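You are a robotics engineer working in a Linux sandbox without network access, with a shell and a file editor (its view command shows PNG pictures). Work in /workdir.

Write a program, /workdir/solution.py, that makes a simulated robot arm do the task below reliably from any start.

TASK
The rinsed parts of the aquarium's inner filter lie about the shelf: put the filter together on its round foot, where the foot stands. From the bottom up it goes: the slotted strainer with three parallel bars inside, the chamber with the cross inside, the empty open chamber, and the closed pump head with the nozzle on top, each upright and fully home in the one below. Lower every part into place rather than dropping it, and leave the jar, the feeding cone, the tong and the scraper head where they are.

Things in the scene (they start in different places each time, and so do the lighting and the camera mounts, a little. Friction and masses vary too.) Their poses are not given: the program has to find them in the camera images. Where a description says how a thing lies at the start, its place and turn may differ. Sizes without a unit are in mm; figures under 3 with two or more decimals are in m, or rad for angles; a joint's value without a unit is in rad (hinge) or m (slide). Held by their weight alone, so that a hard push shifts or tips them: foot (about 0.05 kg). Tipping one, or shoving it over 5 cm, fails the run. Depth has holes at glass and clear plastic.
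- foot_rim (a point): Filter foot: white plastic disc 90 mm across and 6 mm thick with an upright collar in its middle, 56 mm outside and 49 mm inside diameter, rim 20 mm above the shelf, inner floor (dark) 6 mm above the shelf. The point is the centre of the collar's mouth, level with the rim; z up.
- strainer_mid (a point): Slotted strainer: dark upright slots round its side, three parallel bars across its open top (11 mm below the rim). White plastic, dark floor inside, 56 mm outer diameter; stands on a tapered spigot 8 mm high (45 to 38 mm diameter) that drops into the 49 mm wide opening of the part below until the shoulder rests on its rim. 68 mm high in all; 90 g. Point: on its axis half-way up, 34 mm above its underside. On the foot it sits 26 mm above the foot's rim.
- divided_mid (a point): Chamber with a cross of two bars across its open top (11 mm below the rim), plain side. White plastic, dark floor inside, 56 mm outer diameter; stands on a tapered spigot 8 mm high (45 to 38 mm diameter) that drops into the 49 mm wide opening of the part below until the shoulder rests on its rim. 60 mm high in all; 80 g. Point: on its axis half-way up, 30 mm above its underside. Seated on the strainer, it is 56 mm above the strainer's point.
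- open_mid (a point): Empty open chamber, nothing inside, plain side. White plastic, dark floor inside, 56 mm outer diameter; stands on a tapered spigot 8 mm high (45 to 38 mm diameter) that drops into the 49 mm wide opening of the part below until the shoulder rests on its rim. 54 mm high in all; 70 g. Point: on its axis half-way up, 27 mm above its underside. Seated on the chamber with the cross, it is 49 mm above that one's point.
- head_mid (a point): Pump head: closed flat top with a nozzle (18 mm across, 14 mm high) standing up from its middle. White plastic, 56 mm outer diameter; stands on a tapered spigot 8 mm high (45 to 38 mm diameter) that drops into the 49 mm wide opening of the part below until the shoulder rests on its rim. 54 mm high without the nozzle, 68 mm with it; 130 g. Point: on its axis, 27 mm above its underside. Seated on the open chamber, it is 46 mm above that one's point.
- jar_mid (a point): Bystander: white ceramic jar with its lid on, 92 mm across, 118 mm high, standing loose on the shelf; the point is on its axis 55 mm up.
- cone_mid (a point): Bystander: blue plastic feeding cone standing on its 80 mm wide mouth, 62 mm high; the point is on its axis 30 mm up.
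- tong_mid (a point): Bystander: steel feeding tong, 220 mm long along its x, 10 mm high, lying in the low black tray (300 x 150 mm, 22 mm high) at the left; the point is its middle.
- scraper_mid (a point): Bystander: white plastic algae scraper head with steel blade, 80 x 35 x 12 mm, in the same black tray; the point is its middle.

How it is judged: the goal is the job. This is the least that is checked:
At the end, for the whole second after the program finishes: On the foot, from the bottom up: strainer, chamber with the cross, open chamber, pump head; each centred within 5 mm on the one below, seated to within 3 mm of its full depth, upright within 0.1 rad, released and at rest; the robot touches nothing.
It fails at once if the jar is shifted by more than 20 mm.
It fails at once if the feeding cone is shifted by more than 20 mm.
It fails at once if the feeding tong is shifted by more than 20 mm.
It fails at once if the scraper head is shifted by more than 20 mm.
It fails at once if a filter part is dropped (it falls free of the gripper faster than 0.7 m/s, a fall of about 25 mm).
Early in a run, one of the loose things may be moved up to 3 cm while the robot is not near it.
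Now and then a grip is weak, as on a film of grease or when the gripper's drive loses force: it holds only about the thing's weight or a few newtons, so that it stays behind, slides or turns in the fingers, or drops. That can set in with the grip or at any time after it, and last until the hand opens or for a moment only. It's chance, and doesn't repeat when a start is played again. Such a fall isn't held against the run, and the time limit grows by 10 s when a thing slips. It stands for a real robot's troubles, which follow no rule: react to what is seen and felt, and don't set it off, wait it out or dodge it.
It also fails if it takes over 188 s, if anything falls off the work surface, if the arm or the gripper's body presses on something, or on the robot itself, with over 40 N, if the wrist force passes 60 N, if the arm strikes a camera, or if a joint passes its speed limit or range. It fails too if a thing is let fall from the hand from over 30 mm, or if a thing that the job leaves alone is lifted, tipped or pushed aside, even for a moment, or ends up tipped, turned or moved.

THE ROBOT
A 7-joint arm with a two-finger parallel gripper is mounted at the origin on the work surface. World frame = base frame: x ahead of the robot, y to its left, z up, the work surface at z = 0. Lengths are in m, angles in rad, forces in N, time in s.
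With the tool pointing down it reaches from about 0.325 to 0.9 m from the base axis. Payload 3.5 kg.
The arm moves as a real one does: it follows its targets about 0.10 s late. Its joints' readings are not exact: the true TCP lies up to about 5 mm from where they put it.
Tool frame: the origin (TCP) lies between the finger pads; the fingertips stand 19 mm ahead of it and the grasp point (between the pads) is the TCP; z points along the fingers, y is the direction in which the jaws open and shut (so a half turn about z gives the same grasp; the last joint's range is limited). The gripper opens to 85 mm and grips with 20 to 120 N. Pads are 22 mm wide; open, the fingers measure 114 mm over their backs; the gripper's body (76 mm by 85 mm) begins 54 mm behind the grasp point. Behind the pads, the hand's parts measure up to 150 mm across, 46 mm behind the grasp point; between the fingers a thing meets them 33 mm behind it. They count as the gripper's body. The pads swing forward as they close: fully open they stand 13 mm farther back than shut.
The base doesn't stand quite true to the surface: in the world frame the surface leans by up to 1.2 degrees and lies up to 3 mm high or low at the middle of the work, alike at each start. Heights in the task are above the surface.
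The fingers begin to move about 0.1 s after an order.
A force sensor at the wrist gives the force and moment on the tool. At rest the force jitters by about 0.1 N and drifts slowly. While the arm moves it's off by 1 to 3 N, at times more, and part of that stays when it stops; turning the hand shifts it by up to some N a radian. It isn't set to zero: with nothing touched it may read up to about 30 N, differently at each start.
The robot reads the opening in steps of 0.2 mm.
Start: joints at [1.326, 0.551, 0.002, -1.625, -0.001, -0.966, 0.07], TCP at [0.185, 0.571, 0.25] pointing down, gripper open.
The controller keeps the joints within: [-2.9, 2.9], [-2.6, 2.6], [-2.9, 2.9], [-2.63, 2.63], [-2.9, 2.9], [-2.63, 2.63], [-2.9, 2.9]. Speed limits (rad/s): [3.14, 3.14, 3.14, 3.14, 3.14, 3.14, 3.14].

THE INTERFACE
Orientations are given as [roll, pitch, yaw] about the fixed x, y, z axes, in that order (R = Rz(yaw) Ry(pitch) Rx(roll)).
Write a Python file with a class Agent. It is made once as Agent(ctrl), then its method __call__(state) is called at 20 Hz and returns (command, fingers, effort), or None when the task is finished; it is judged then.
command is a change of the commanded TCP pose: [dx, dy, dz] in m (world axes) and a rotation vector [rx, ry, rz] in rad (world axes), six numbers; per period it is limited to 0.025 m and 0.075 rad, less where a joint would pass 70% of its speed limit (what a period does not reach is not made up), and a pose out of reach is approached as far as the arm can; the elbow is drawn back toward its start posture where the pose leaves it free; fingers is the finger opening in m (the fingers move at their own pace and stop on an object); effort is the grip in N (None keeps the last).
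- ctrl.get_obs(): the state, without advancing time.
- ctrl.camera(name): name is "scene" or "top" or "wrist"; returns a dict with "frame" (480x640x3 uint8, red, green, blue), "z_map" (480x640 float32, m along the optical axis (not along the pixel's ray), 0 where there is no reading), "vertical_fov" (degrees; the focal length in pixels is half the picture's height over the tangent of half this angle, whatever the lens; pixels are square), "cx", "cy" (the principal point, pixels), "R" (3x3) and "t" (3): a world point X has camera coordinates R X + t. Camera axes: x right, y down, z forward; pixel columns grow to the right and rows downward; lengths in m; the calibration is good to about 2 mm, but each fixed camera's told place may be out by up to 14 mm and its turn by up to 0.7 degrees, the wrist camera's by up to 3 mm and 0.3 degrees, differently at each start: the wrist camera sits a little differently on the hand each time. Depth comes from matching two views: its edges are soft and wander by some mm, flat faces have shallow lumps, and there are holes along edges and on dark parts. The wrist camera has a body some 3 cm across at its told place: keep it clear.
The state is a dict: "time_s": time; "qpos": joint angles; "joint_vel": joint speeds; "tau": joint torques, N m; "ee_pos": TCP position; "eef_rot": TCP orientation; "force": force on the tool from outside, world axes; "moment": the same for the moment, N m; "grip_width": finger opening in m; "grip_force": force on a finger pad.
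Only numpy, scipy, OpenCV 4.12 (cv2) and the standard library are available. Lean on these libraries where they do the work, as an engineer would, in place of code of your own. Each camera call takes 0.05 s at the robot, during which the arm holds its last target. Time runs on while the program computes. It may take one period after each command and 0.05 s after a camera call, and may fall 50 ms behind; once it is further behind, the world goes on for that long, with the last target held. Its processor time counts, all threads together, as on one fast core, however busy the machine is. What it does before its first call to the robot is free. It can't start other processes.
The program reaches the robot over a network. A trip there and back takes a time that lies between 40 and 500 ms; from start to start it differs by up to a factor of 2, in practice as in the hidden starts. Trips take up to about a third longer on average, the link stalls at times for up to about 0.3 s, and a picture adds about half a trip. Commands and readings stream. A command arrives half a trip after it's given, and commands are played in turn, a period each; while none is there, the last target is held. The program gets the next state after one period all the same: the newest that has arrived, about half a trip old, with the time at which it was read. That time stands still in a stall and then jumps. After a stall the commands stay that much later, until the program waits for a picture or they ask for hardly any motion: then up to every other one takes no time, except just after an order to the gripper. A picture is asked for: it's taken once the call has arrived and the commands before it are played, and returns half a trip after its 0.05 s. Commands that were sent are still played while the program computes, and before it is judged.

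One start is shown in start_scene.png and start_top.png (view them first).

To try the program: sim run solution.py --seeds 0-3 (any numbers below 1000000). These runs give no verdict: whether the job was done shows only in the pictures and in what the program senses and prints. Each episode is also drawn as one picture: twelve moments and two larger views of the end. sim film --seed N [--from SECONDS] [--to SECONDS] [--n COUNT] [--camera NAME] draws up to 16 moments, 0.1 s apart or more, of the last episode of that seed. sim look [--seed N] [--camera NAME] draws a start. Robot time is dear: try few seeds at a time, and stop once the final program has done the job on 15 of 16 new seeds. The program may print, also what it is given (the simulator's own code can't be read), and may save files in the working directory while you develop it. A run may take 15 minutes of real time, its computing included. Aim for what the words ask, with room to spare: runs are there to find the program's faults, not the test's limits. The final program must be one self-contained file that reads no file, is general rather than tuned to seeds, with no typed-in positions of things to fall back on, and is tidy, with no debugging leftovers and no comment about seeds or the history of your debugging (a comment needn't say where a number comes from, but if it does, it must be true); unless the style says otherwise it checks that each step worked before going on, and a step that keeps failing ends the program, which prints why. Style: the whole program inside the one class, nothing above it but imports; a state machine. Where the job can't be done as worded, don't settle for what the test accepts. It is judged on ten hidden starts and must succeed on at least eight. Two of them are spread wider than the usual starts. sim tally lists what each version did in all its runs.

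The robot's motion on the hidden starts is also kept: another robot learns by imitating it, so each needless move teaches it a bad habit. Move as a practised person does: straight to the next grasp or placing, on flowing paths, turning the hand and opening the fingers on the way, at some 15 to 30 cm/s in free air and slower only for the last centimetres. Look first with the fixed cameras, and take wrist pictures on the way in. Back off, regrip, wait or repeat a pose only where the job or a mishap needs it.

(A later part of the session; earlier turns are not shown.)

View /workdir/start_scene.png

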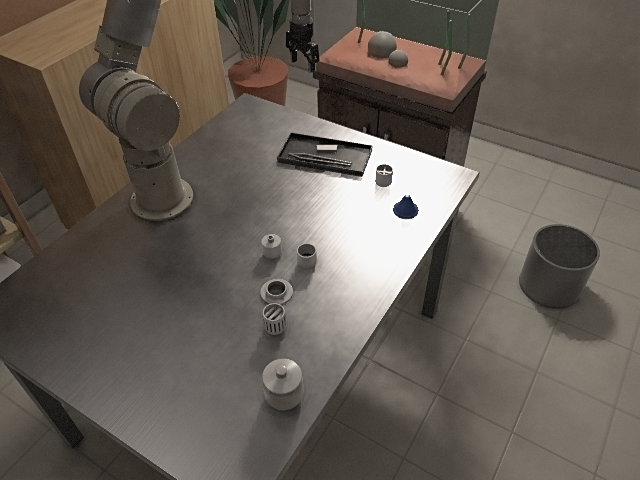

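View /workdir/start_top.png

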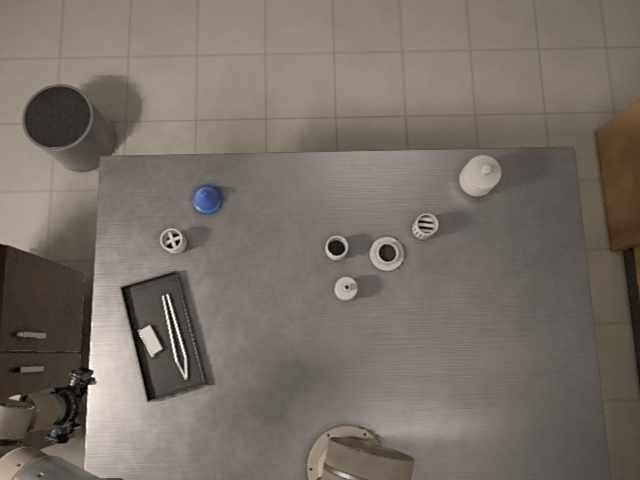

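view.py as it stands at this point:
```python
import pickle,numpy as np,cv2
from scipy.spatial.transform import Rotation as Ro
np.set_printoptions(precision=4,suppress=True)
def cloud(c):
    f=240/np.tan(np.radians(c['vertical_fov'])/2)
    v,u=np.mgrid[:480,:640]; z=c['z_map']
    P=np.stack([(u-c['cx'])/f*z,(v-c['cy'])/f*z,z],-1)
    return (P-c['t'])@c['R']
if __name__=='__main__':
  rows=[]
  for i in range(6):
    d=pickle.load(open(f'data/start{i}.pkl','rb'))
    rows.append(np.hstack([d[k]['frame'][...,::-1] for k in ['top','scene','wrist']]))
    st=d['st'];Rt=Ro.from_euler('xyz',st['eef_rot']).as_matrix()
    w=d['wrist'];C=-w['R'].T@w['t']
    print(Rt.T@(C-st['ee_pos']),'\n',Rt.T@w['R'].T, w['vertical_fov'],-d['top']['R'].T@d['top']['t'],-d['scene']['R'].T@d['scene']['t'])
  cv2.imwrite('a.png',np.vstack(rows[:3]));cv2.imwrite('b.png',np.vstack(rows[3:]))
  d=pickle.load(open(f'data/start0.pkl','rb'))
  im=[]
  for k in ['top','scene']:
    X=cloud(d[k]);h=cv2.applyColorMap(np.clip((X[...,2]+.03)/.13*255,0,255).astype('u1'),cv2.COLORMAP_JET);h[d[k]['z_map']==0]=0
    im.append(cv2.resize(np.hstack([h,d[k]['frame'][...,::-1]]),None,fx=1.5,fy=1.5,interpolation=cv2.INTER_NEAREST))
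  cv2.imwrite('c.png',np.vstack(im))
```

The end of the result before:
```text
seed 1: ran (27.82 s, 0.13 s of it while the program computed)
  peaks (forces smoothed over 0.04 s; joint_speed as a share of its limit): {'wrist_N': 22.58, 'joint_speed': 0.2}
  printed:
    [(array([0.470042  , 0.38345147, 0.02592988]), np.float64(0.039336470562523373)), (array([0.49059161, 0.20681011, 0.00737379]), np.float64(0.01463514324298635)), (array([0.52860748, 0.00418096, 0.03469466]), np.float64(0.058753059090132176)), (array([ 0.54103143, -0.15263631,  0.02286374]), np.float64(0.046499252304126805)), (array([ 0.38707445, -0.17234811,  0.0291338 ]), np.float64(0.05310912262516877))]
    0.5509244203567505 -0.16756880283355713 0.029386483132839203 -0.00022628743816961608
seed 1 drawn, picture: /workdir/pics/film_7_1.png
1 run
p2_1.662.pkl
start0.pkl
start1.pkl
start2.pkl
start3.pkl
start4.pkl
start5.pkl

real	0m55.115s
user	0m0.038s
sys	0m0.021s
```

```bash
cd /workdir; cat > v2.py <<'E'
from view import *
log,pics=pickle.load(open('data/p2_1.662.pkl','rb'))
ims=[]
for n,c,st,p,y in pics[1:]:
    Rt=Ro.from_euler('xyz',st['eef_rot']).as_matrix();C=-c['R'].T@c['t']
    print(n,st['time_s'],(st['ee_pos']-p)*1e3,st['eef_rot'],Rt.T@(C-st['ee_pos']))
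    if n in('hover','around'):continue
    X=cloud(c);h=cv2.applyColorMap(np.clip((X[...,2]+.01)/.15*255,0,255).astype('u1'),cv2.COLORMAP_JET);h[c['z_map']==0]=0
    ims.append(np.hstack([c['frame'][:,80:560,::-1],h[:,80:560]]))
cv2.imwrite('a.png',np.vstack([np.hstack(ims[i:i+2]) for i in(0,2,4)]))
cv2.imwrite('b.png',np.vstack([np.hstack((ims+ims)[i:i+2]) for i in(6,8,10)]))
for st,p,y,w in log[-75:]:print(round(st['time_s'],2),p*1e3,(st['ee_pos']-p)*1e3,st['force'].round(1),w,round(st['grip_width'],4),round(st['grip_force'],1))
print()
for st,p,y,w in [l for l in log if l[3]<.05][:50]:print(round(st['time_s'],2),p*1e3,(st['ee_pos']-p)*1e3,st['force'].round(1),w,round(st['grip_width'],4),round(st['grip_force'],1))
E
python3 v2.py
```

View /workdir/a.png

View /workdir/b.png

```text
hover 2.6417 [ 0.9747 -0.3443  0.0571] [-3.1415  0.0002 -0.0005] [ 0.0729 -0.0008 -0.1242]
hover2 3.1417 [ 1.0954 -0.2144  0.4776] [-3.1412 -0.0003 -0.0003] [ 0.0743 -0.0006 -0.1234]
hover 4.3833 [ 1.5706 -1.1957  0.9806] [-3.1413 -0.0011 -0.0033] [ 0.074  -0.003  -0.1243]
hover2 4.875 [ 0.6809  0.0963 -0.2511] [3.1411 0.0007 0.001 ] [ 0.0745 -0.0003 -0.124 ]
hover 6.275 [ 0.8529 -1.2247  0.4694] [ 3.1414 -0.0008 -0.0032] [ 0.0733 -0.0025 -0.124 ]
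hover2 6.7667 [1.3125 0.4302 0.138 ] [-3.1415 -0.0001  0.0012] [ 0.0742  0.0003 -0.1237]
hover 7.9083 [ 0.0651 -1.7212 -0.0236] [ 3.1411  0.0007 -0.0047] [ 0.0736 -0.0043 -0.1237]
hover2 8.4083 [1.1946 0.4304 0.0222] [-3.1414  0.0004  0.0011] [ 0.0741  0.0004 -0.1237]
hover 9.5667 [ 2.0589 -0.5914  1.4422] [ 3.1409 -0.0022 -0.0005] [ 0.0789 -0.0008 -0.124 ]
hover2 10.075 [ 1.1774 -0.6691  0.2246] [ 3.1415 -0.0004 -0.0011] [ 0.0745  0.     -0.1236]
low 11.425 [ 0.9603 -0.0082  0.3561] [ 3.1415 -0.0001 -0.0003] [ 0.0739  0.0001 -0.122 ]
around 13.125 [ 1.7469 -0.6353  1.0232] [ 3.141  -0.0016  0.0001] [ 0.0741 -0.0002 -0.1225]
held 14.4167 [ 1.8707 -0.6722  0.9841] [ 3.1414 -0.0021 -0.0018] [ 0.0744 -0.0001 -0.1236]
lifted 15.525 [ 0.1703 -0.3477 -0.8366] [-3.141   0.0021 -0.0012] [ 0.0745 -0.0001 -0.1247]
foot40 18.1667 [ 1.3267 -0.7207  0.2497] [ 3.1414 -0.0003 -0.0017] [ 0.0744  0.0006 -0.1238]
foot20 19.275 [ 1.3014 -0.1696  0.263 ] [-3.1415 -0.0004 -0.0001] [ 0.0742  0.0002 -0.1231]
foot0 20.3833 [ 1.0567 -0.3108 -0.0846] [ 3.1414  0.0003 -0.0002] [ 0.0743  0.0001 -0.1236]
22.59 [ 550.9244 -167.5688  115.1793] [-0.5129  5.186  12.4154] [  0.5 -10.1  -5.1] 0.04 0.0563 32.1
22.64 [ 550.9244 -167.5688  106.2737] [ 0.0692  2.4181 21.4507] [ -0.3 -11.2  -5.2] 0.04 0.0563 32.1
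22.68 [ 550.9244 -167.5688   95.9029] [ 0.4096  0.8527 31.9056] [  0.2 -10.8  -5.3] 0.04 0.0563 32.1
22.74 [ 550.9244 -167.5688   84.7737] [ 0.7855 -0.1883 43.0512] [ -0.  -10.7  -5.5] 0.04 0.0563 32.1
22.78 [ 550.9244 -167.5688   73.6445] [ 0.9372 -0.214  53.8023] [ -0.4 -10.1  -4.6] 0.04 0.0563 32.1
22.84 [ 550.9244 -167.5688   63.2737] [ 2.2401 -0.1374 61.7244] [-0.1 -9.4 -4. ] 0.04 0.0563 32.1
22.89 [ 550.9244 -167.5688   54.3681] [ 3.4006 -0.601  65.5806] [  1.1 -10.   -4.1] 0.04 0.0563 32.1
22.94 [ 550.9244 -167.5688   47.5346] [ 3.0779 -0.8078 64.2336] [ -0.  -10.1  -3.6] 0.04 0.0563 32.1
22.98 [ 550.9244 -167.5688   43.2389] [ 2.6475 -0.5566 61.7421] [  0.5 -10.1  -4. ] 0.04 0.0563 32.1
23.04 [ 550.9244 -167.5688   41.7737] [ 1.8823 -0.0266 48.177 ] [  0.1 -10.   -6. ] 0.04 0.0563 32.1
23.08 [ 550.9244 -167.5688   41.7737] [ 1.4799 -0.0406 38.5069] [ 0.2 -9.6 -6.5] 0.04 0.0563 32.1
23.13 [ 550.9244 -167.5688   41.7737] [ 0.9405 -0.0302 27.1411] [ -0.8 -10.2  -7.2] 0.04 0.0563 32.1
23.18 [ 550.9244 -167.5688   41.7737] [ 0.4947  0.2102 18.3833] [  0.8 -10.3  -6.3] 0.04 0.0563 32.1
23.23 [ 550.9244 -167.5688   41.7737] [-0.0975  0.516   8.094 ] [  0.1 -10.2  -6.5] 0.04 0.0563 32.1
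23.29 [ 550.9244 -167.5688   41.7737] [-0.6372  0.6155  1.0619] [ -0.2 -10.2  -6.6] 0.04 0.0563 32.1
23.33 [ 550.9244 -167.5688   41.7737] [-0.7283  0.6831 -1.4239] [ -0.9 -10.   -6.8] 0.04 0.0563 32.1
23.39 [ 550.9244 -167.5688   41.7737] [ 0.1064  0.6719 -1.6762] [ -0.4 -10.   -6. ] 0.04 0.0563 32.1
23.44 [ 550.9244 -167.5688   41.7737] [ 1.1071  0.3877 -0.6082] [  0.2 -10.1  -5.5] 0.04 0.0563 32.1
23.49 [ 550.9244 -167.5688   41.7737] [1.2882 0.0885 0.1401] [ -0.  -10.4  -5.7] 0.04 0.0563 32.1
23.53 [ 550.9244 -167.5688   41.7737] [ 1.2855 -0.1596  0.593 ] [ -0.3 -10.1  -5.6] 0.04 0.0563 32.1
23.58 [ 550.9244 -167.5688   41.4737] [ 1.4505 -0.3858  1.2654] [ -0.2 -10.1  -5.3] 0.04 0.0563 32.1
23.64 [ 550.9244 -167.5688   41.1737] [ 1.2336 -0.3357  1.5204] [ -0.4 -10.1  -5.6] 0.04 0.0563 32.1
23.69 [ 550.9244 -167.5688   40.8737] [ 1.1452 -0.2874  1.7551] [-0.2 -9.9 -5.8] 0.04 0.0563 32.1
23.74 [ 550.9244 -167.5688   40.5737] [ 1.3297 -0.3545  2.2354] [ -0.2 -10.2  -5.7] 0.04 0.0563 32.1
23.79 [ 550.9244 -167.5688   40.2737] [ 1.5208 -0.4374  2.6508] [ -0.  -10.1  -5.4] 0.04 0.0563 32.1
23.84 [ 550.9244 -167.5688   39.9737] [ 1.5364 -0.4629  2.8826] [ -0.1 -10.2  -5.5] 0.04 0.0563 32.1
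23.89 [ 550.9244 -167.5688   39.6737] [ 1.4609 -0.4644  2.9232] [ -0.1 -10.1  -5.5] 0.04 0.0563 32.1
23.94 [ 550.9244 -167.5688   39.3737] [ 1.3694 -0.4379  2.7541] [  0.1 -10.   -5.6] 0.04 0.0563 32.1
23.99 [ 550.9244 -167.5688   39.0737] [ 1.2372 -0.3994  2.5286] [ 0.  -9.7 -5.6] 0.04 0.0563 32.1
24.03 [ 550.9244 -167.5688   38.7737] [ 1.1473 -0.3827  2.43  ] [  0.  -10.   -5.7] 0.04 0.0563 32.1
24.08 [ 550.9244 -167.5688   38.4737] [ 1.1024 -0.3754  2.3042] [ -0.2 -10.1  -5.7] 0.04 0.0563 32.1
24.13 [ 550.9244 -167.5688   38.1737] [ 1.0867 -0.3915  2.2379] [ -0.3 -10.1  -5.5] 0.04 0.0563 32.1
24.19 [ 550.9244 -167.5688   37.8737] [ 1.0841 -0.3967  2.1625] [ -0.2 -10.2  -5.3] 0.04 0.0563 32.1
24.24 [ 550.9244 -167.5688   37.5737] [ 1.0964 -0.4103  2.1593] [ -0.1 -10.2  -5.5] 0.04 0.0563 32.1
24.29 [ 550.9244 -167.5688   37.2737] [ 1.0971 -0.4063  2.1542] [ -0.  -10.1  -5.4] 0.04 0.0563 32.1
24.33 [ 550.9244 -167.5688   36.9737] [ 1.0945 -0.4093  2.2054] [ -0.1 -10.3  -5.5] 0.04 0.0563 32.1
24.39 [ 550.9244 -167.5688   36.6737] [ 1.0833 -0.4172  2.1564] [ -0.2 -10.   -3. ] 0.04 0.0563 32.4
24.44 [ 550.9244 -167.5688   36.3737] [ 1.1462 -0.4754  2.447 ] [-0.6 -9.5 -1.8] 0.04 0.0563 32.4
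24.48 [ 550.9244 -167.5688   36.3737] [ 1.1605 -0.4844  2.4142] [-1.4 -8.9  2.5] 0.04 0.0563 32.7
24.54 [ 550.9244 -167.5688   36.3737] [ 1.1527 -0.499   2.3853] [-2.  -8.3  6.1] 0.04 0.0563 33.0
24.59 [ 550.9244 -167.5688   36.3737] [ 1.1448 -0.5006  2.362 ] [-2.5 -7.8  8.9] 0.04 0.0563 33.2
24.62 [ 550.9244 -167.5688   36.3737] [ 1.1476 -0.5073  2.3519] [-2.9 -7.3 10.9] 0.04 0.0563 33.4
24.69 [ 550.9244 -167.5688   36.3737] [ 1.1527 -0.5102  2.3222] [-3.5 -6.7 14.8] 0.04 0.0563 33.6
24.73 [ 550.9244 -167.5688   36.3737] [ 1.1589 -0.5136  2.3124] [-3.8 -6.4 16.6] 0.04 0.0563 33.8
24.78 [ 550.9244 -167.5688   36.3737] [ 1.1643 -0.5142  2.3076] [-4.  -6.1 17.6] 0.04 0.0563 33.8
24.84 [ 550.9244 -167.5688   36.3737] [ 1.162  -0.5148  2.3094] [-4.1 -6.3 17.4] 0.04 0.0563 33.9
24.88 [ 550.9244 -167.5688   36.3737] [ 1.1585 -0.5148  2.3049] [-4.  -6.4 17.1] 0.04 0.0563 33.9
24.93 [ 550.9244 -167.5688   36.3737] [ 1.1675 -0.5085  2.3102] [-4.1 -6.3 16.9] 0.04 0.0563 33.9
24.99 [ 550.9244 -167.5688   36.3737] [ 1.1627 -0.5167  2.3101] [-4.1 -6.3 16.9] 0.085 0.0563 33.9
25.03 [ 550.9244 -167.5688   36.3737] [ 1.1611 -0.5156  2.3074] [-4.1 -6.3 16.9] 0.085 0.0563 33.9
25.09 [ 550.9244 -167.5688   36.3737] [ 1.1682 -0.5132  2.311 ] [-4.  -6.4 17.1] 0.085 0.0563 33.9
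25.12 [ 550.9244 -167.5688   36.3737] [ 1.167  -0.5173  2.3091] [-4.2 -6.3 17. ] 0.085 0.0563 33.9
25.19 [ 550.9244 -167.5688   36.3737] [ 1.1637 -0.5162  2.3082] [-4.1 -6.4 17.1] 0.085 0.0563 33.9
25.23 [ 550.9244 -167.5688   36.3737] [ 1.1653 -0.5228  2.3088] [-4.3 -6.3 17.1] 0.085 0.0563 33.9
25.28 [ 550.9244 -167.5688   36.3737] [ 1.6841 -0.6764  2.0928] [  1.3 -10.6  -3.9] 0.085 0.0577 0.1
25.34 [ 550.9244 -167.5688   36.3737] [ 1.6971 -0.5546  0.5482] [-0.  -9.8 -5.2] 0.085 0.0657 0.0
25.38 [ 550.9244 -167.5688   36.3737] [ 1.0706 -0.5372  0.2574] [ -1.2 -10.   -5. ] 0.085 0.0714 0.0
25.44 [ 550.9244 -167.5688   36.3737] [ 1.7957 -0.5373  0.3313] [  0.6 -10.4  -4.3] 0.085 0.0793 0.0
25.49 [ 550.9244 -167.5688   36.3737] [ 1.2694 -0.316   0.0777] [ -0.5 -10.   -4.9] 0.085 0.0846 0.0
25.54 [ 550.9244 -167.5688   36.3737] [ 1.4544 -0.4524  0.1321] [  0.1 -10.3  -4.9] 0.085 0.085 0.0
25.59 [ 550.9244 -167.5688   36.3737] [ 1.3733 -0.5461  0.238 ] [ -0.2 -10.1  -4.6] 0.085 0.085 0.0
25.63 [ 550.9244 -167.5688   36.3737] [ 1.2669 -0.5502  0.1863] [ -0.2 -10.2  -4.6] 0.085 0.085 0.0
25.69 [ 550.9244 -167.5688   36.3737] [ 1.2882 -0.5152  0.1735] [  0.  -10.1  -4.7] 0.085 0.085 0.0
25.73 [ 550.9244 -167.5688   37.9309] [ 1.2292 -0.499  -1.3338] [ -0.  -10.2  -4.6] 0.085 0.085 0.0
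25.79 [ 550.9244 -167.5688   42.4964] [ 1.1875 -0.4579 -5.8969] [ -0.1 -10.1  -4.8] 0.085 0.085 0.0
25.83 [ 550.9244 -167.5688   49.7589] [  1.1341  -0.4506 -13.1648] [ -0.1 -10.1  -4.6] 0.085 0.085 0.0
25.88 [ 550.9244 -167.5688   59.2237] [  1.1538  -0.4528 -22.6146] [ -0.  -10.1  -4.7] 0.085 0.085 0.0
25.94 [ 550.9244 -167.5688   70.2457] [  1.1479  -0.4398 -33.6425] [ -0.  -10.1  -4.5] 0.085 0.085 0.0
25.99 [ 550.9244 -167.5688   82.0737] [  1.0296  -0.4125 -45.4523] [ -0.1 -10.2  -4.6] 0.085 0.085 0.0
26.02 [ 550.9244 -167.5688   93.9017] [  0.6861  -0.3065 -57.157 ] [  0.3 -10.2  -5.1] 0.085 0.085 0.0
26.09 [ 550.9244 -167.5688  104.9237] [ -0.766    0.1767 -65.8265] [  0.6 -10.   -6.3] 0.085 0.085 0.0
26.14 [ 550.9244 -167.5688  114.3885] [ -1.271    0.2833 -69.6918] [ -0.3 -10.8  -6.4] 0.085 0.085 0.0
26.19 [ 550.9244 -167.5688  121.6511] [ -0.8664   0.1076 -68.0536] [ -0.1 -10.2  -5.8] 0.085 0.085 0.0
26.23 [ 550.9244 -167.5688  126.2165] [ -0.215   -0.1047 -63.3993] [  0.5 -10.5  -5.6] 0.085 0.085 0.0
26.29 [ 550.9244 -167.5688  127.7737] [  0.5969  -0.2934 -50.7485] [  0.2 -10.1  -5.1] 0.085 0.085 0.0

12.82 [ 550.9244 -167.5688   37.7737] [-0.4385  0.123   1.5553] [  0.  -10.1  -5.5] 0.04 0.085 0.0
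13.18 [ 550.9244 -167.5688   37.7737] [ 1.6962 -0.5629  0.998 ] [ -0.2 -10.   -4.5] 0.04 0.085 0.0
13.22 [ 550.9244 -167.5688   37.7737] [ 1.5528 -0.5038  0.8931] [ -0.1 -10.1  -4.7] 0.04 0.085 0.0
13.28 [ 550.9244 -167.5688   37.7737] [ 1.4625 -0.5452  0.9152] [ -0.2 -10.1  -4.6] 0.04 0.085 0.0
13.32 [ 550.9244 -167.5688   37.7737] [ 1.4764 -0.571   0.9338] [ -0.  -10.1  -4.6] 0.04 0.085 0.0
13.38 [ 550.9244 -167.5688   37.7737] [ 1.4266 -0.5596  0.8888] [-0.2 -9.9 -4.6] 0.04 0.085 0.0
13.42 [ 550.9244 -167.5688   37.7737] [ 1.4267 -0.5563  0.8817] [ -0.2 -10.2  -4.8] 0.04 0.0827 0.0
13.47 [ 550.9244 -167.5688   37.7737] [ 1.4358 -0.5133  0.868 ] [ -0.2 -10.2  -4.5] 0.04 0.0751 0.0
13.53 [ 550.9244 -167.5688   37.7737] [ 1.4229 -0.4546  0.797 ] [ -0.1 -10.1  -4.7] 0.04 0.0682 0.0
13.57 [ 550.9244 -167.5688   37.7737] [ 1.3702 -0.4981  0.7058] [ -0.6 -11.6  -3.6] 0.04 0.0609 0.4
13.62 [ 550.9244 -167.5688   37.7737] [ 1.6871 -0.6113  1.0756] [-1.8 -9.6 -4.1] 0.04 0.0563 32.2
13.67 [ 550.9244 -167.5688   37.7737] [ 1.8083 -0.6016  0.9832] [ 0.1 -9.6  4.6] 0.04 0.0563 33.1
13.72 [ 550.9244 -167.5688   37.7737] [ 1.8572 -0.6537  0.9945] [ 0.4 -9.5  2.5] 0.04 0.0563 32.7
13.78 [ 550.9244 -167.5688   37.7737] [ 1.8677 -0.6576  0.981 ] [-0.2 -9.7  3.6] 0.04 0.0563 32.7
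13.81 [ 550.9244 -167.5688   37.7737] [ 1.848  -0.6561  0.9965] [ 0.2 -9.9  1.1] 0.04 0.0563 32.6
13.88 [ 550.9244 -167.5688   37.7737] [ 1.858  -0.6681  0.9903] [ 0.  -9.9  2.4] 0.04 0.0563 32.6
13.93 [ 550.9244 -167.5688   37.7737] [ 1.8659 -0.6683  0.9896] [-0.1 -9.8  2.6] 0.04 0.0563 32.6
13.97 [ 550.9244 -167.5688   37.7737] [ 1.8589 -0.665   0.9887] [ 0.  -9.9  2.3] 0.04 0.0563 32.6
14.03 [ 550.9244 -167.5688   37.7737] [ 1.8675 -0.6655  0.99  ] [-0.1 -9.9  2.7] 0.04 0.0563 32.7
14.07 [ 550.9244 -167.5688   37.7737] [ 1.8585 -0.666   0.984 ] [-0.2 -9.8  2.8] 0.04 0.0563 32.7
14.12 [ 550.9244 -167.5688   39.3071] [ 1.8692 -0.6653 -0.5439] [-0.2 -9.8  2.9] 0.04 0.0563 32.7
14.47 [ 550.9244 -167.5688   43.8026] [ 1.8692 -0.6759 -5.0474] [-0.5 -9.6  3.6] 0.04 0.0563 32.7
14.53 [ 550.9244 -167.5688   50.9539] [  1.8695  -0.6644 -12.201 ] [-0.5 -9.7  3.6] 0.04 0.0563 32.7
14.57 [ 550.9244 -167.5688   60.2737] [  1.8679  -0.6692 -21.5208] [-0.5 -9.7  3.7] 0.04 0.0563 32.7
14.61 [ 550.9244 -167.5688   71.1269] [  1.8711  -0.668  -32.3698] [-0.5 -9.7  3.8] 0.04 0.0563 32.7
14.67 [ 550.9244 -167.5688   82.7737] [  1.8618  -0.6615 -44.0112] [ -0.2 -10.    2.6] 0.04 0.0563 32.7
14.72 [ 550.9244 -167.5688   94.4206] [  1.4502  -0.4368 -55.5226] [  0.5 -10.4  -6. ] 0.04 0.0563 32.0
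14.78 [ 550.9244 -167.5688  105.2737] [ -0.7389   0.3968 -64.2589] [-0.2 -9.9 -7.9] 0.04 0.0563 32.1
14.82 [ 550.9244 -167.5688  114.5935] [ -1.3606   0.5846 -68.9707] [ -0.5 -10.2  -7.4] 0.04 0.0563 32.1
14.86 [ 550.9244 -167.5688  121.7449] [ -1.3455   0.5694 -69.232 ] [ -0.1 -10.3  -5.8] 0.04 0.0563 32.1
14.92 [ 550.9244 -167.5688  126.2404] [ -0.8274   0.5303 -61.3312] [-0.1 -9.9 -6.4] 0.04 0.0563 32.1
14.97 [ 550.9244 -167.5688  127.7737] [  0.1286   0.2955 -48.6675] [ -0.1 -10.3  -5.4] 0.04 0.0563 32.1
15.03 [ 550.9244 -167.5688  127.7737] [  0.6805   0.0225 -36.3533] [  0.  -11.1  -5.4] 0.04 0.0563 32.1
15.07 [ 550.9244 -167.5688  127.7737] [  1.1122  -0.2047 -24.6723] [  0.2 -10.4  -4.5] 0.04 0.0563 32.1
15.12 [ 550.9244 -167.5688  127.7737] [  1.5599  -0.3335 -14.3451] [ -0.2 -10.4  -5. ] 0.04 0.0563 32.1
15.17 [ 550.9244 -167.5688  127.7737] [ 1.8887 -0.4321 -7.2824] [ -0.3 -10.4  -4.7] 0.04 0.0563 32.1
15.22 [ 550.7906 -167.0694  127.7633] [ 2.3587 -1.0962 -1.1691] [ -0.6 -10.2  -4.7] 0.04 0.0563 32.1
15.53 [ 550.3898 -165.574   127.7323] [ 0.7114 -2.3562 -0.7933] [ -0.2 -10.   -5.8] 0.04 0.0563 32.1
15.61 [ 549.7242 -163.0905  127.6807] [ 1.5524 -4.9689 -0.5375] [ -0.2 -10.2  -5.6] 0.04 0.0563 32.1
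15.66 [ 548.7974 -159.6321  127.6089] [ 2.6492 -8.4059 -0.4605] [ -0.1 -10.1  -5.7] 0.04 0.0563 32.1
15.72 [ 547.6142 -155.2173  127.5172] [  3.859  -12.8482  -0.3718] [ -0.2 -10.2  -5.8] 0.04 0.0563 32.1
15.78 [ 546.1811 -149.8697  127.4062] [  5.3596 -18.1854  -0.1862] [ -0.1 -10.2  -5.8] 0.04 0.0563 32.1
15.82 [ 544.5056 -143.6178  127.2764] [  7.07   -24.1944  -0.0019] [ -0.3 -10.4  -6. ] 0.04 0.0563 32.1
15.88 [ 542.5967 -136.4949  127.1285] [  8.9943 -30.1735   0.3899] [ -0.1 -11.   -5.6] 0.04 0.0563 32.1
15.93 [ 540.4645 -128.5391  126.9633] [ 10.7202 -35.8638   0.6298] [  0.3 -10.6  -5.5] 0.04 0.0563 32.1
15.97 [ 538.1206 -119.7928  126.7817] [ 12.1846 -41.3265   0.7931] [  0.1 -11.   -5.5] 0.04 0.0563 32.1
16.02 [ 535.5772 -110.3027  126.5846] [ 13.4543 -46.5579   0.9843] [ -0.3 -10.5  -5.6] 0.04 0.0563 32.1
16.06 [ 532.8481 -100.1194  126.3732] [ 15.2302 -53.3517   1.192 ] [ -0.3 -11.3  -6.4] 0.04 0.0563 32.1
16.12 [529.9478 -89.2972 126.1485] [ 16.0286 -56.1527   1.3747] [ -0.5 -11.   -6.2] 0.04 0.0563 32.1
16.17 [526.8917 -77.8939 125.9117] [ 17.6003 -61.7354   1.5716] [-0.4 -9.7 -5.3] 0.04 0.0563 32.1
```

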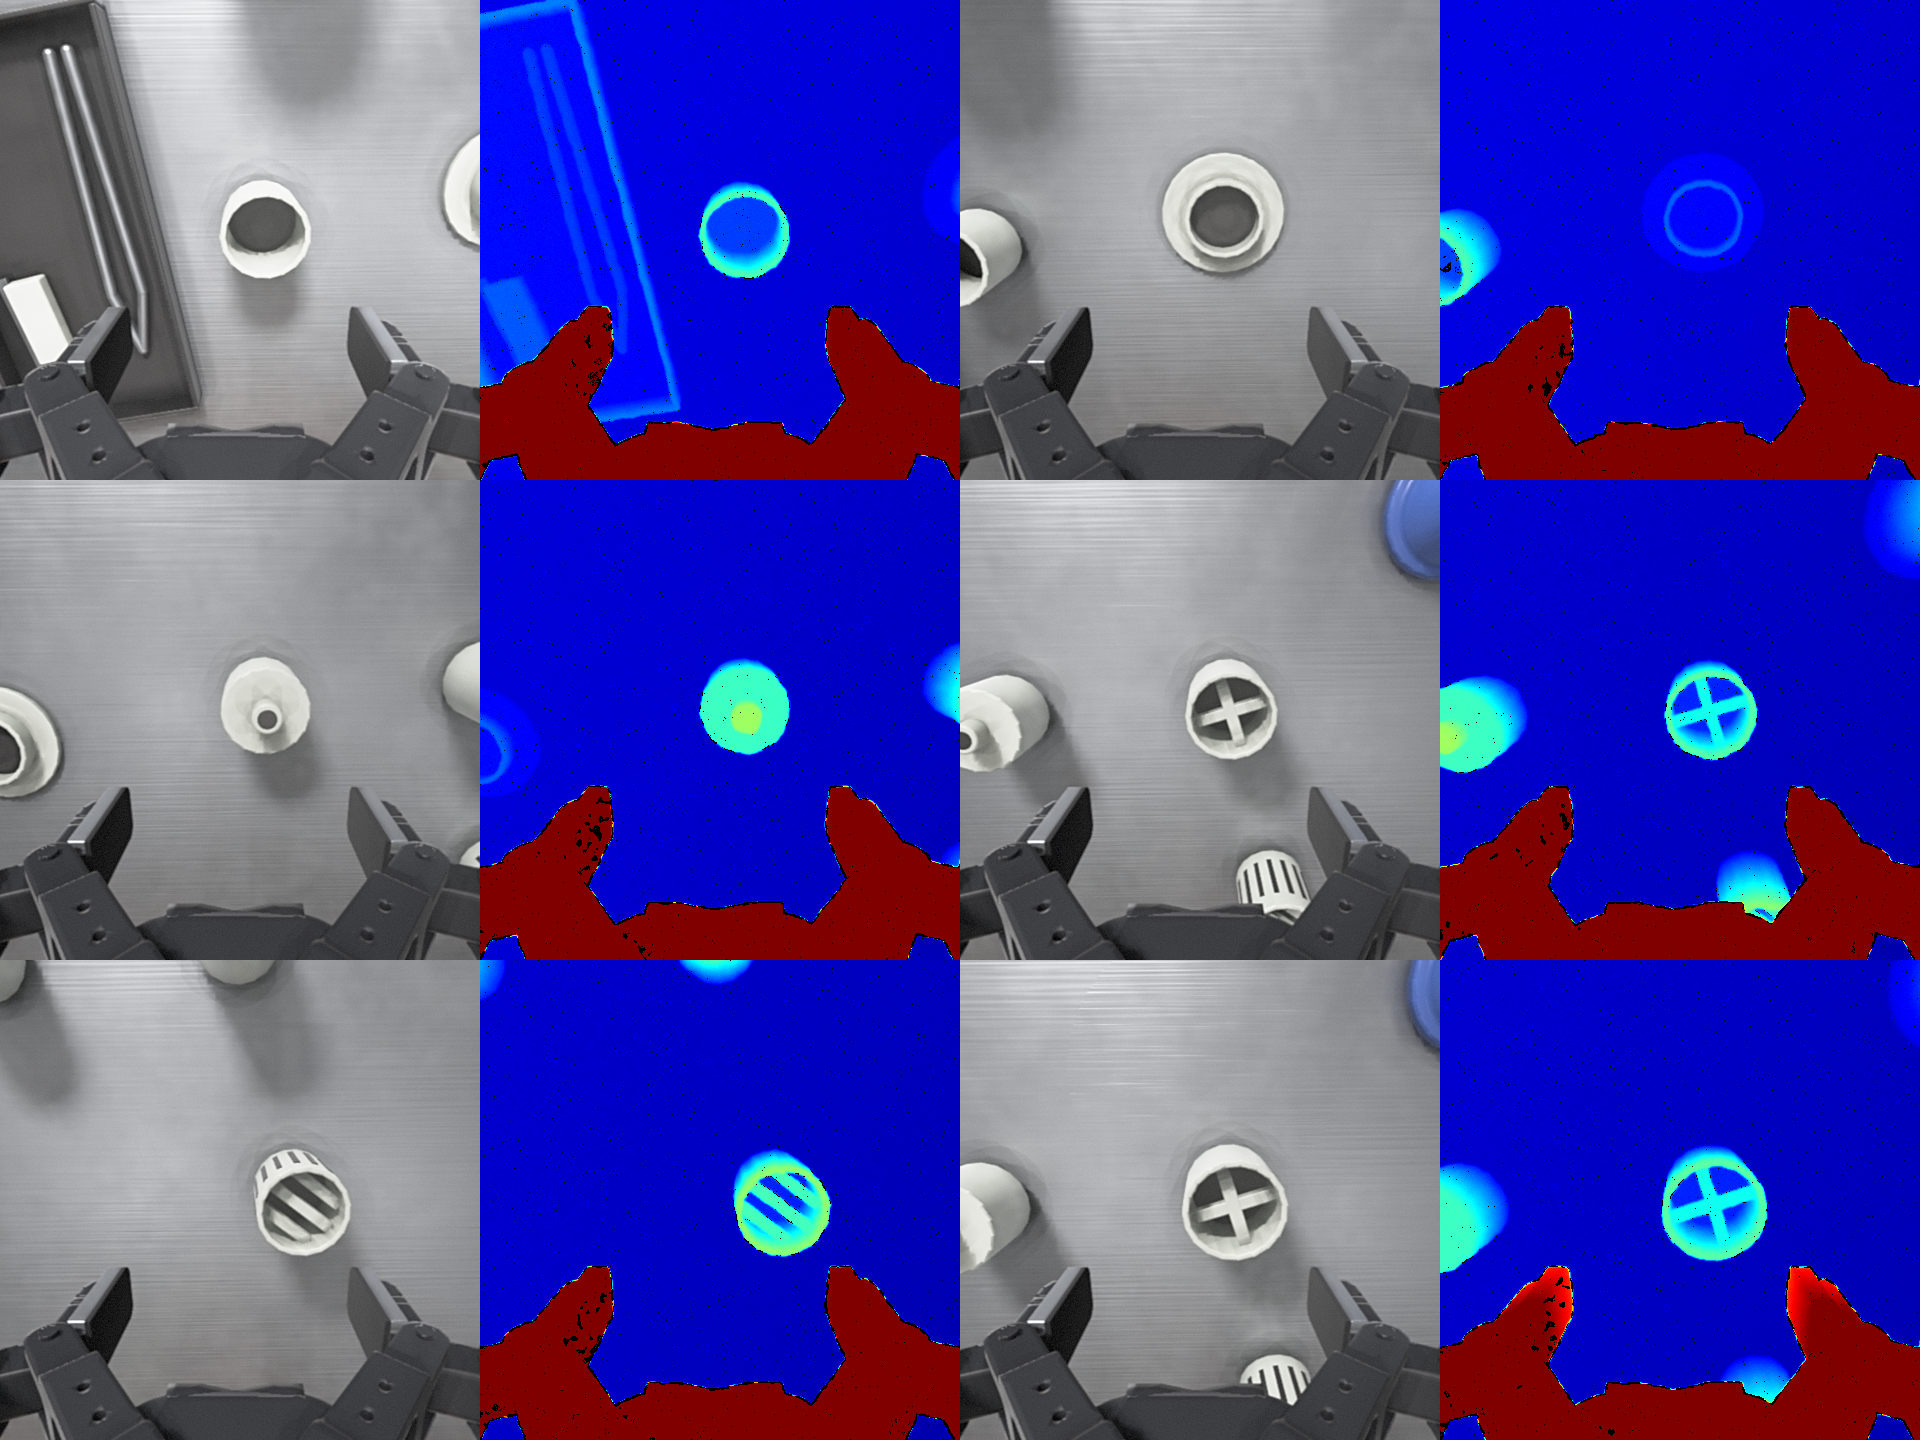

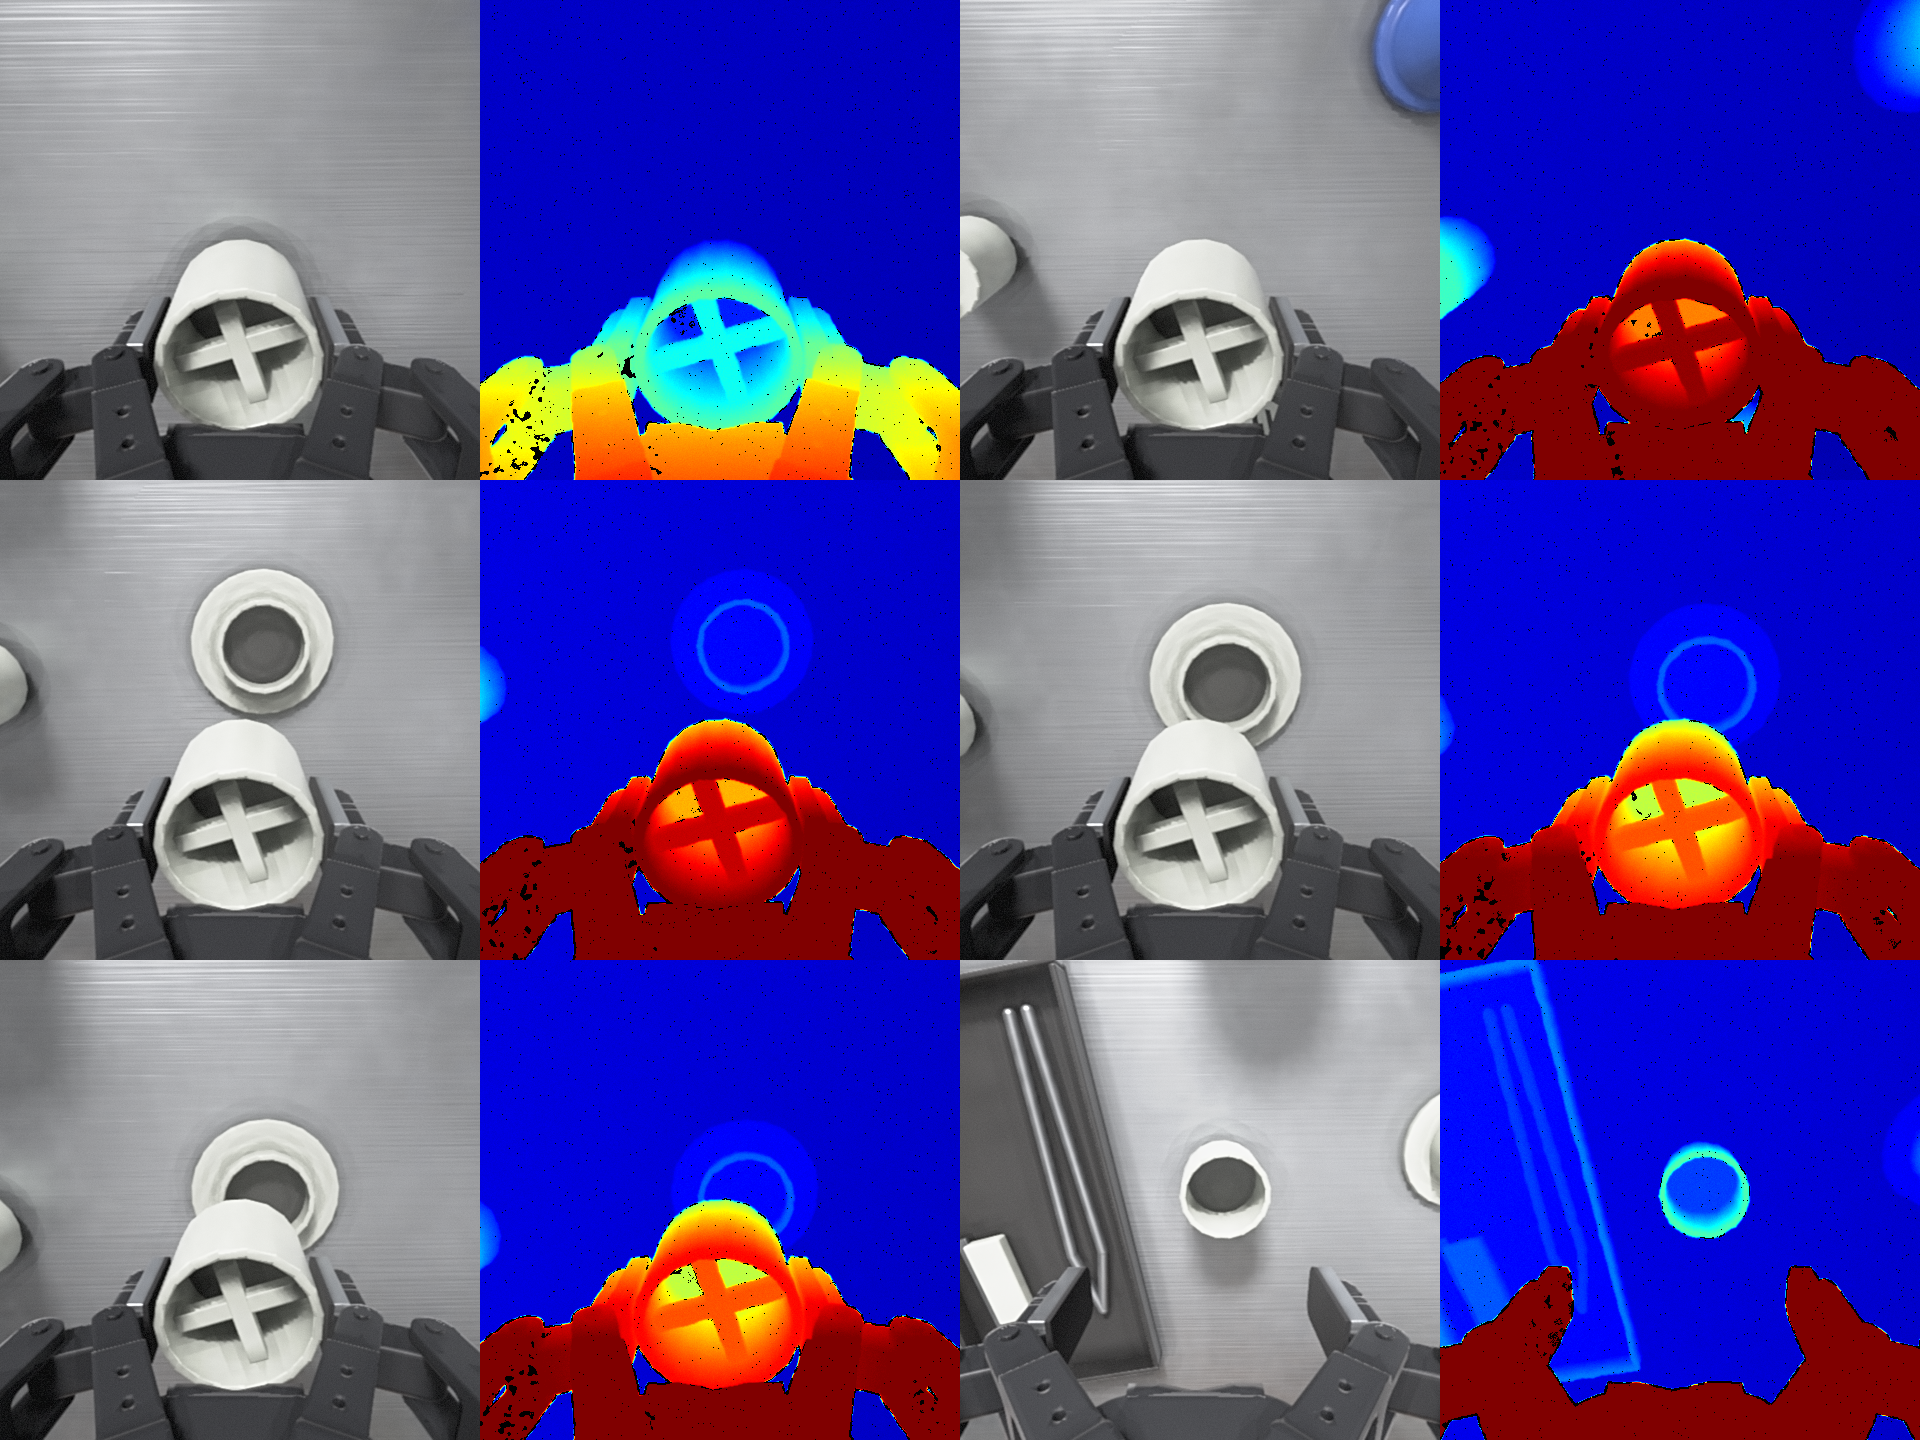

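```bash
cd /workdir; cat > v3.py <<'E'
from view import *
from scipy.optimize import least_squares
log,pics=pickle.load(open('data/p2_1.662.pkl','rb'))
out=[];tops=[]
for idx,h in [(2,.054),(4,.02),(6,.054),(8,.06),(10,.068),(13,.06)]:
    n,c,st,p,y=pics[idx];X=cloud(c);ok=c['z_map']>0
    P=X[ok&(abs(X[...,2])<.015)];A=np.c_[P[:,:2],np.ones(len(P))];k=np.ones(len(P),bool)
    for t in(.006,.003,.002):
        pl=np.linalg.lstsq(A[k],P[k,2],rcond=None)[0];k=abs(A@pl-P[:,2])<t
    print(n,pl,pl@[.55,0,1],np.std((A@pl-P[:,2])[k]))
    nrm=np.r_[-pl[:2],1];nrm/=np.linalg.norm(nrm);Rr=Ro.align_vectors([[0,0,1]],[nrm])[0].as_matrix()
    m=ok&(np.linalg.norm(X[...,:2]-p[:2],axis=-1)<.07)&(X[...,2]<.085)
    Q=(X[m]-[p[0],p[1],pl@[p[0],p[1],1]])@Rr.T;col=c['frame'][m]
    q=Q[(Q[:,2]>h-.005)&(Q[:,2]<h+.003)&(col[:,0]>130)]
    cc=least_squares(lambda a:np.linalg.norm(q[:,:2]-a,axis=1)-.026,q[:,:2].mean(0),loss='soft_l1',f_scale=.002).x
    r=np.linalg.norm(Q[:,:2]-cc,axis=1)
    im=np.zeros((640,400,3),'u1')
    for g in range(0,80,10):cv2.line(im,(0,600-g*8),(400,600-g*8),(0,70,0));cv2.line(im,(g*8,0),(g*8,640),(0,70,0))
    for g in(24.5,28):cv2.line(im,(int(g*8),0),(int(g*8),640),(0,0,150))
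    u=(r*8000).astype(int);v=(600-Q[:,2]*8000).astype(int);k=(u<400)&(v>=0)&(v<640);im[v[k],u[k]]=255
    t=np.zeros((400,400,3),'u1');uv=((Q[:,:2]-cc)*5000+200).astype(int);k=(uv>=0).all(1)&(uv<399).all(1)
    o=np.argsort(Q[k,2])
    for a in(0,1):
      for b in(0,1):t[uv[k][o,0]+a,uv[k][o,1]+b]=col[k][o]
    out.append(np.vstack([im,t]))
cv2.imwrite('a.png',np.hstack(out))
E
python3 v3.py
```

View /workdir/a.png

```text
hover2 [ 0.0017  0.0234 -0.0046] -0.003682855738496859 0.001066569831793578
hover2 [ 0.0031  0.0123 -0.0013] 0.00034608711376354234 0.0006867478389512333
hover2 [ 0.0038  0.0109 -0.0009] 0.0012484947170460516 0.0006865076094337955
hover2 [ 0.0042  0.0099 -0.0007] 0.0015587904924123075 0.0006838373907170401
hover2 [ 0.0039  0.0091 -0.0002] 0.0019411915135726314 0.0006814947026654518
held [ 0.0043  0.0107 -0.0012] 0.0011915245886443377 0.0006340810099539195
```

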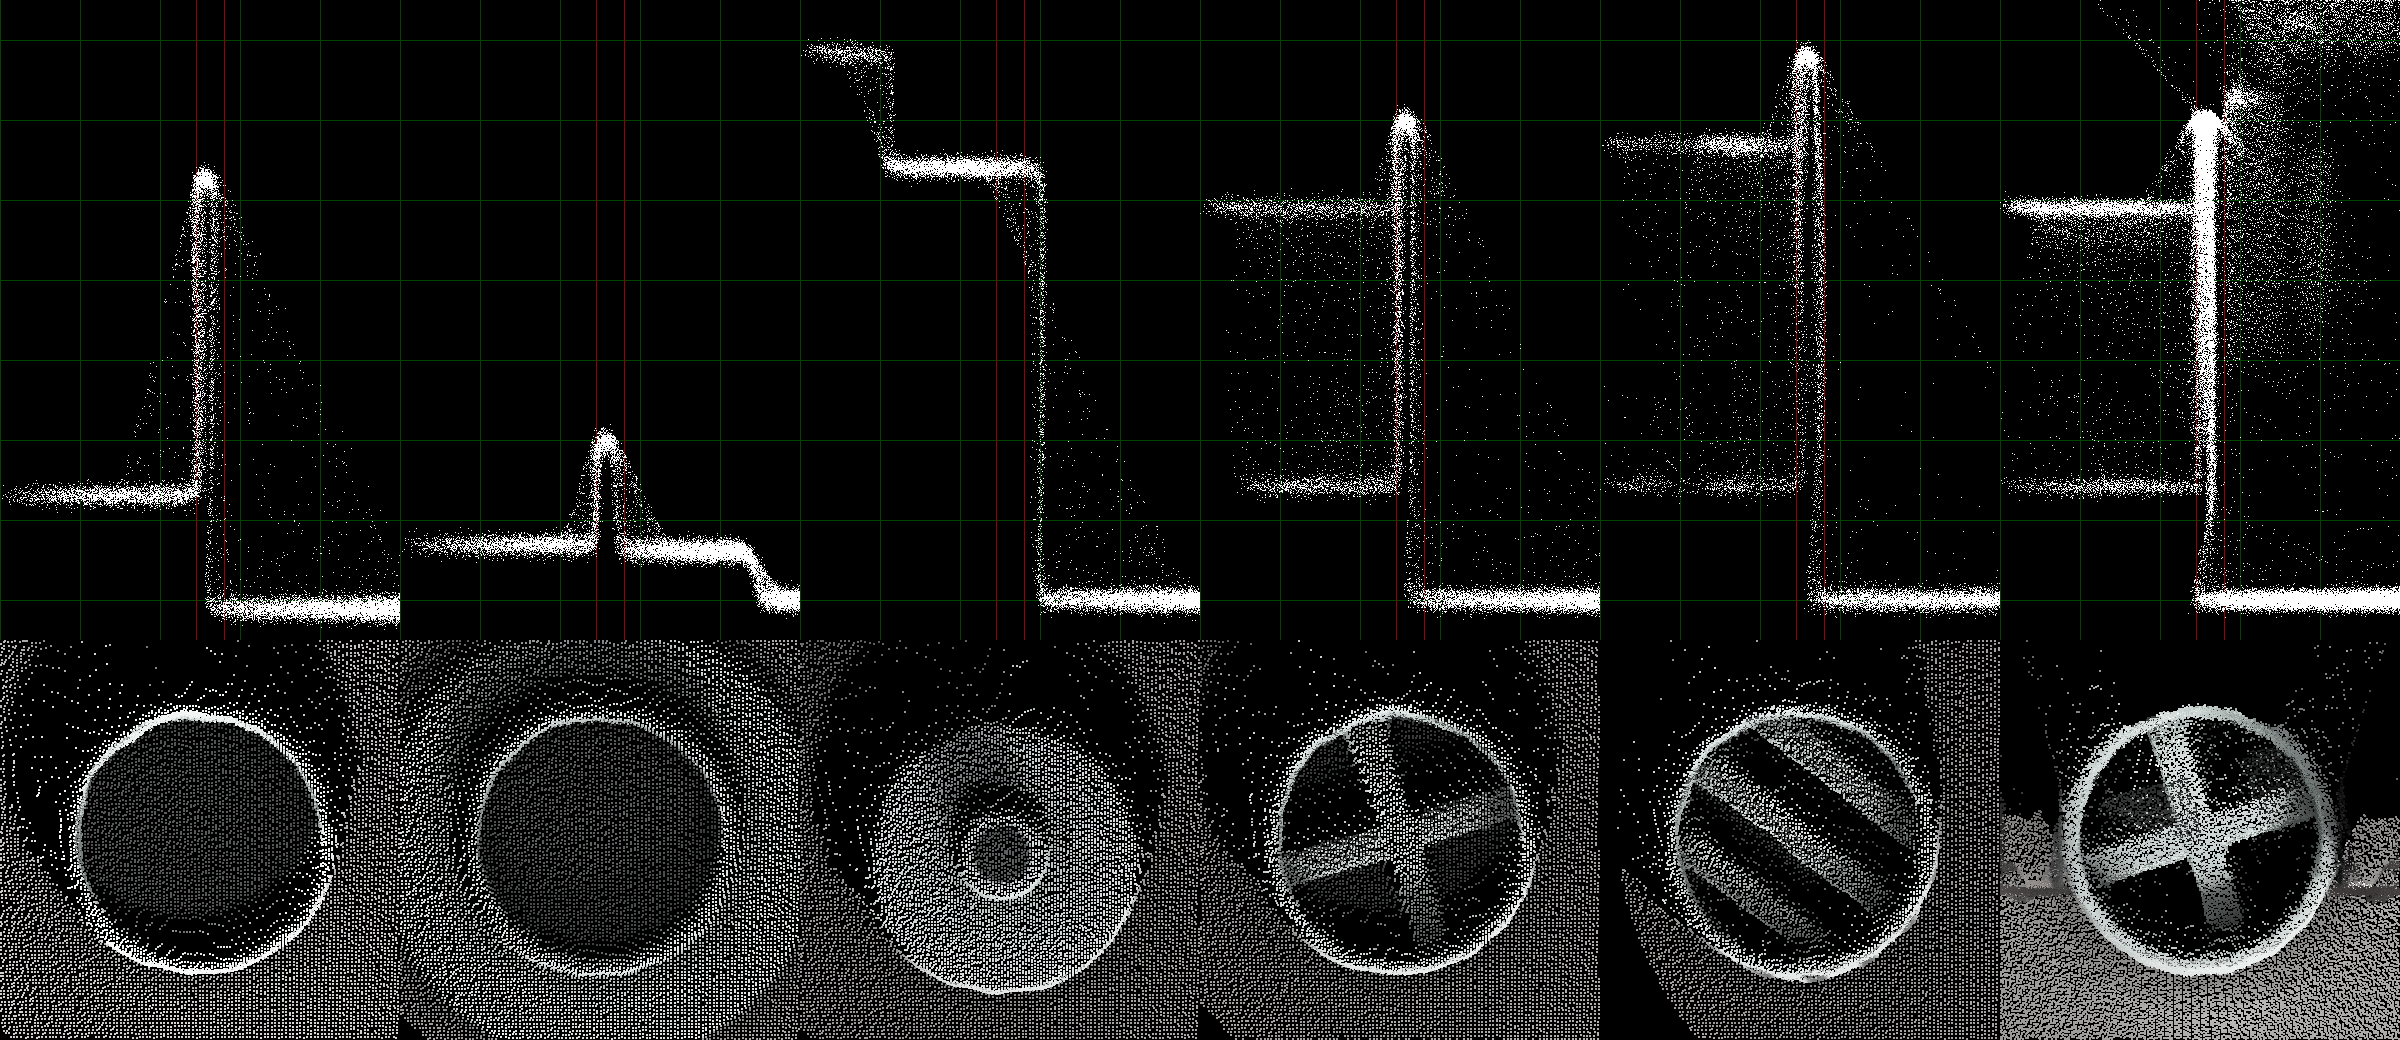

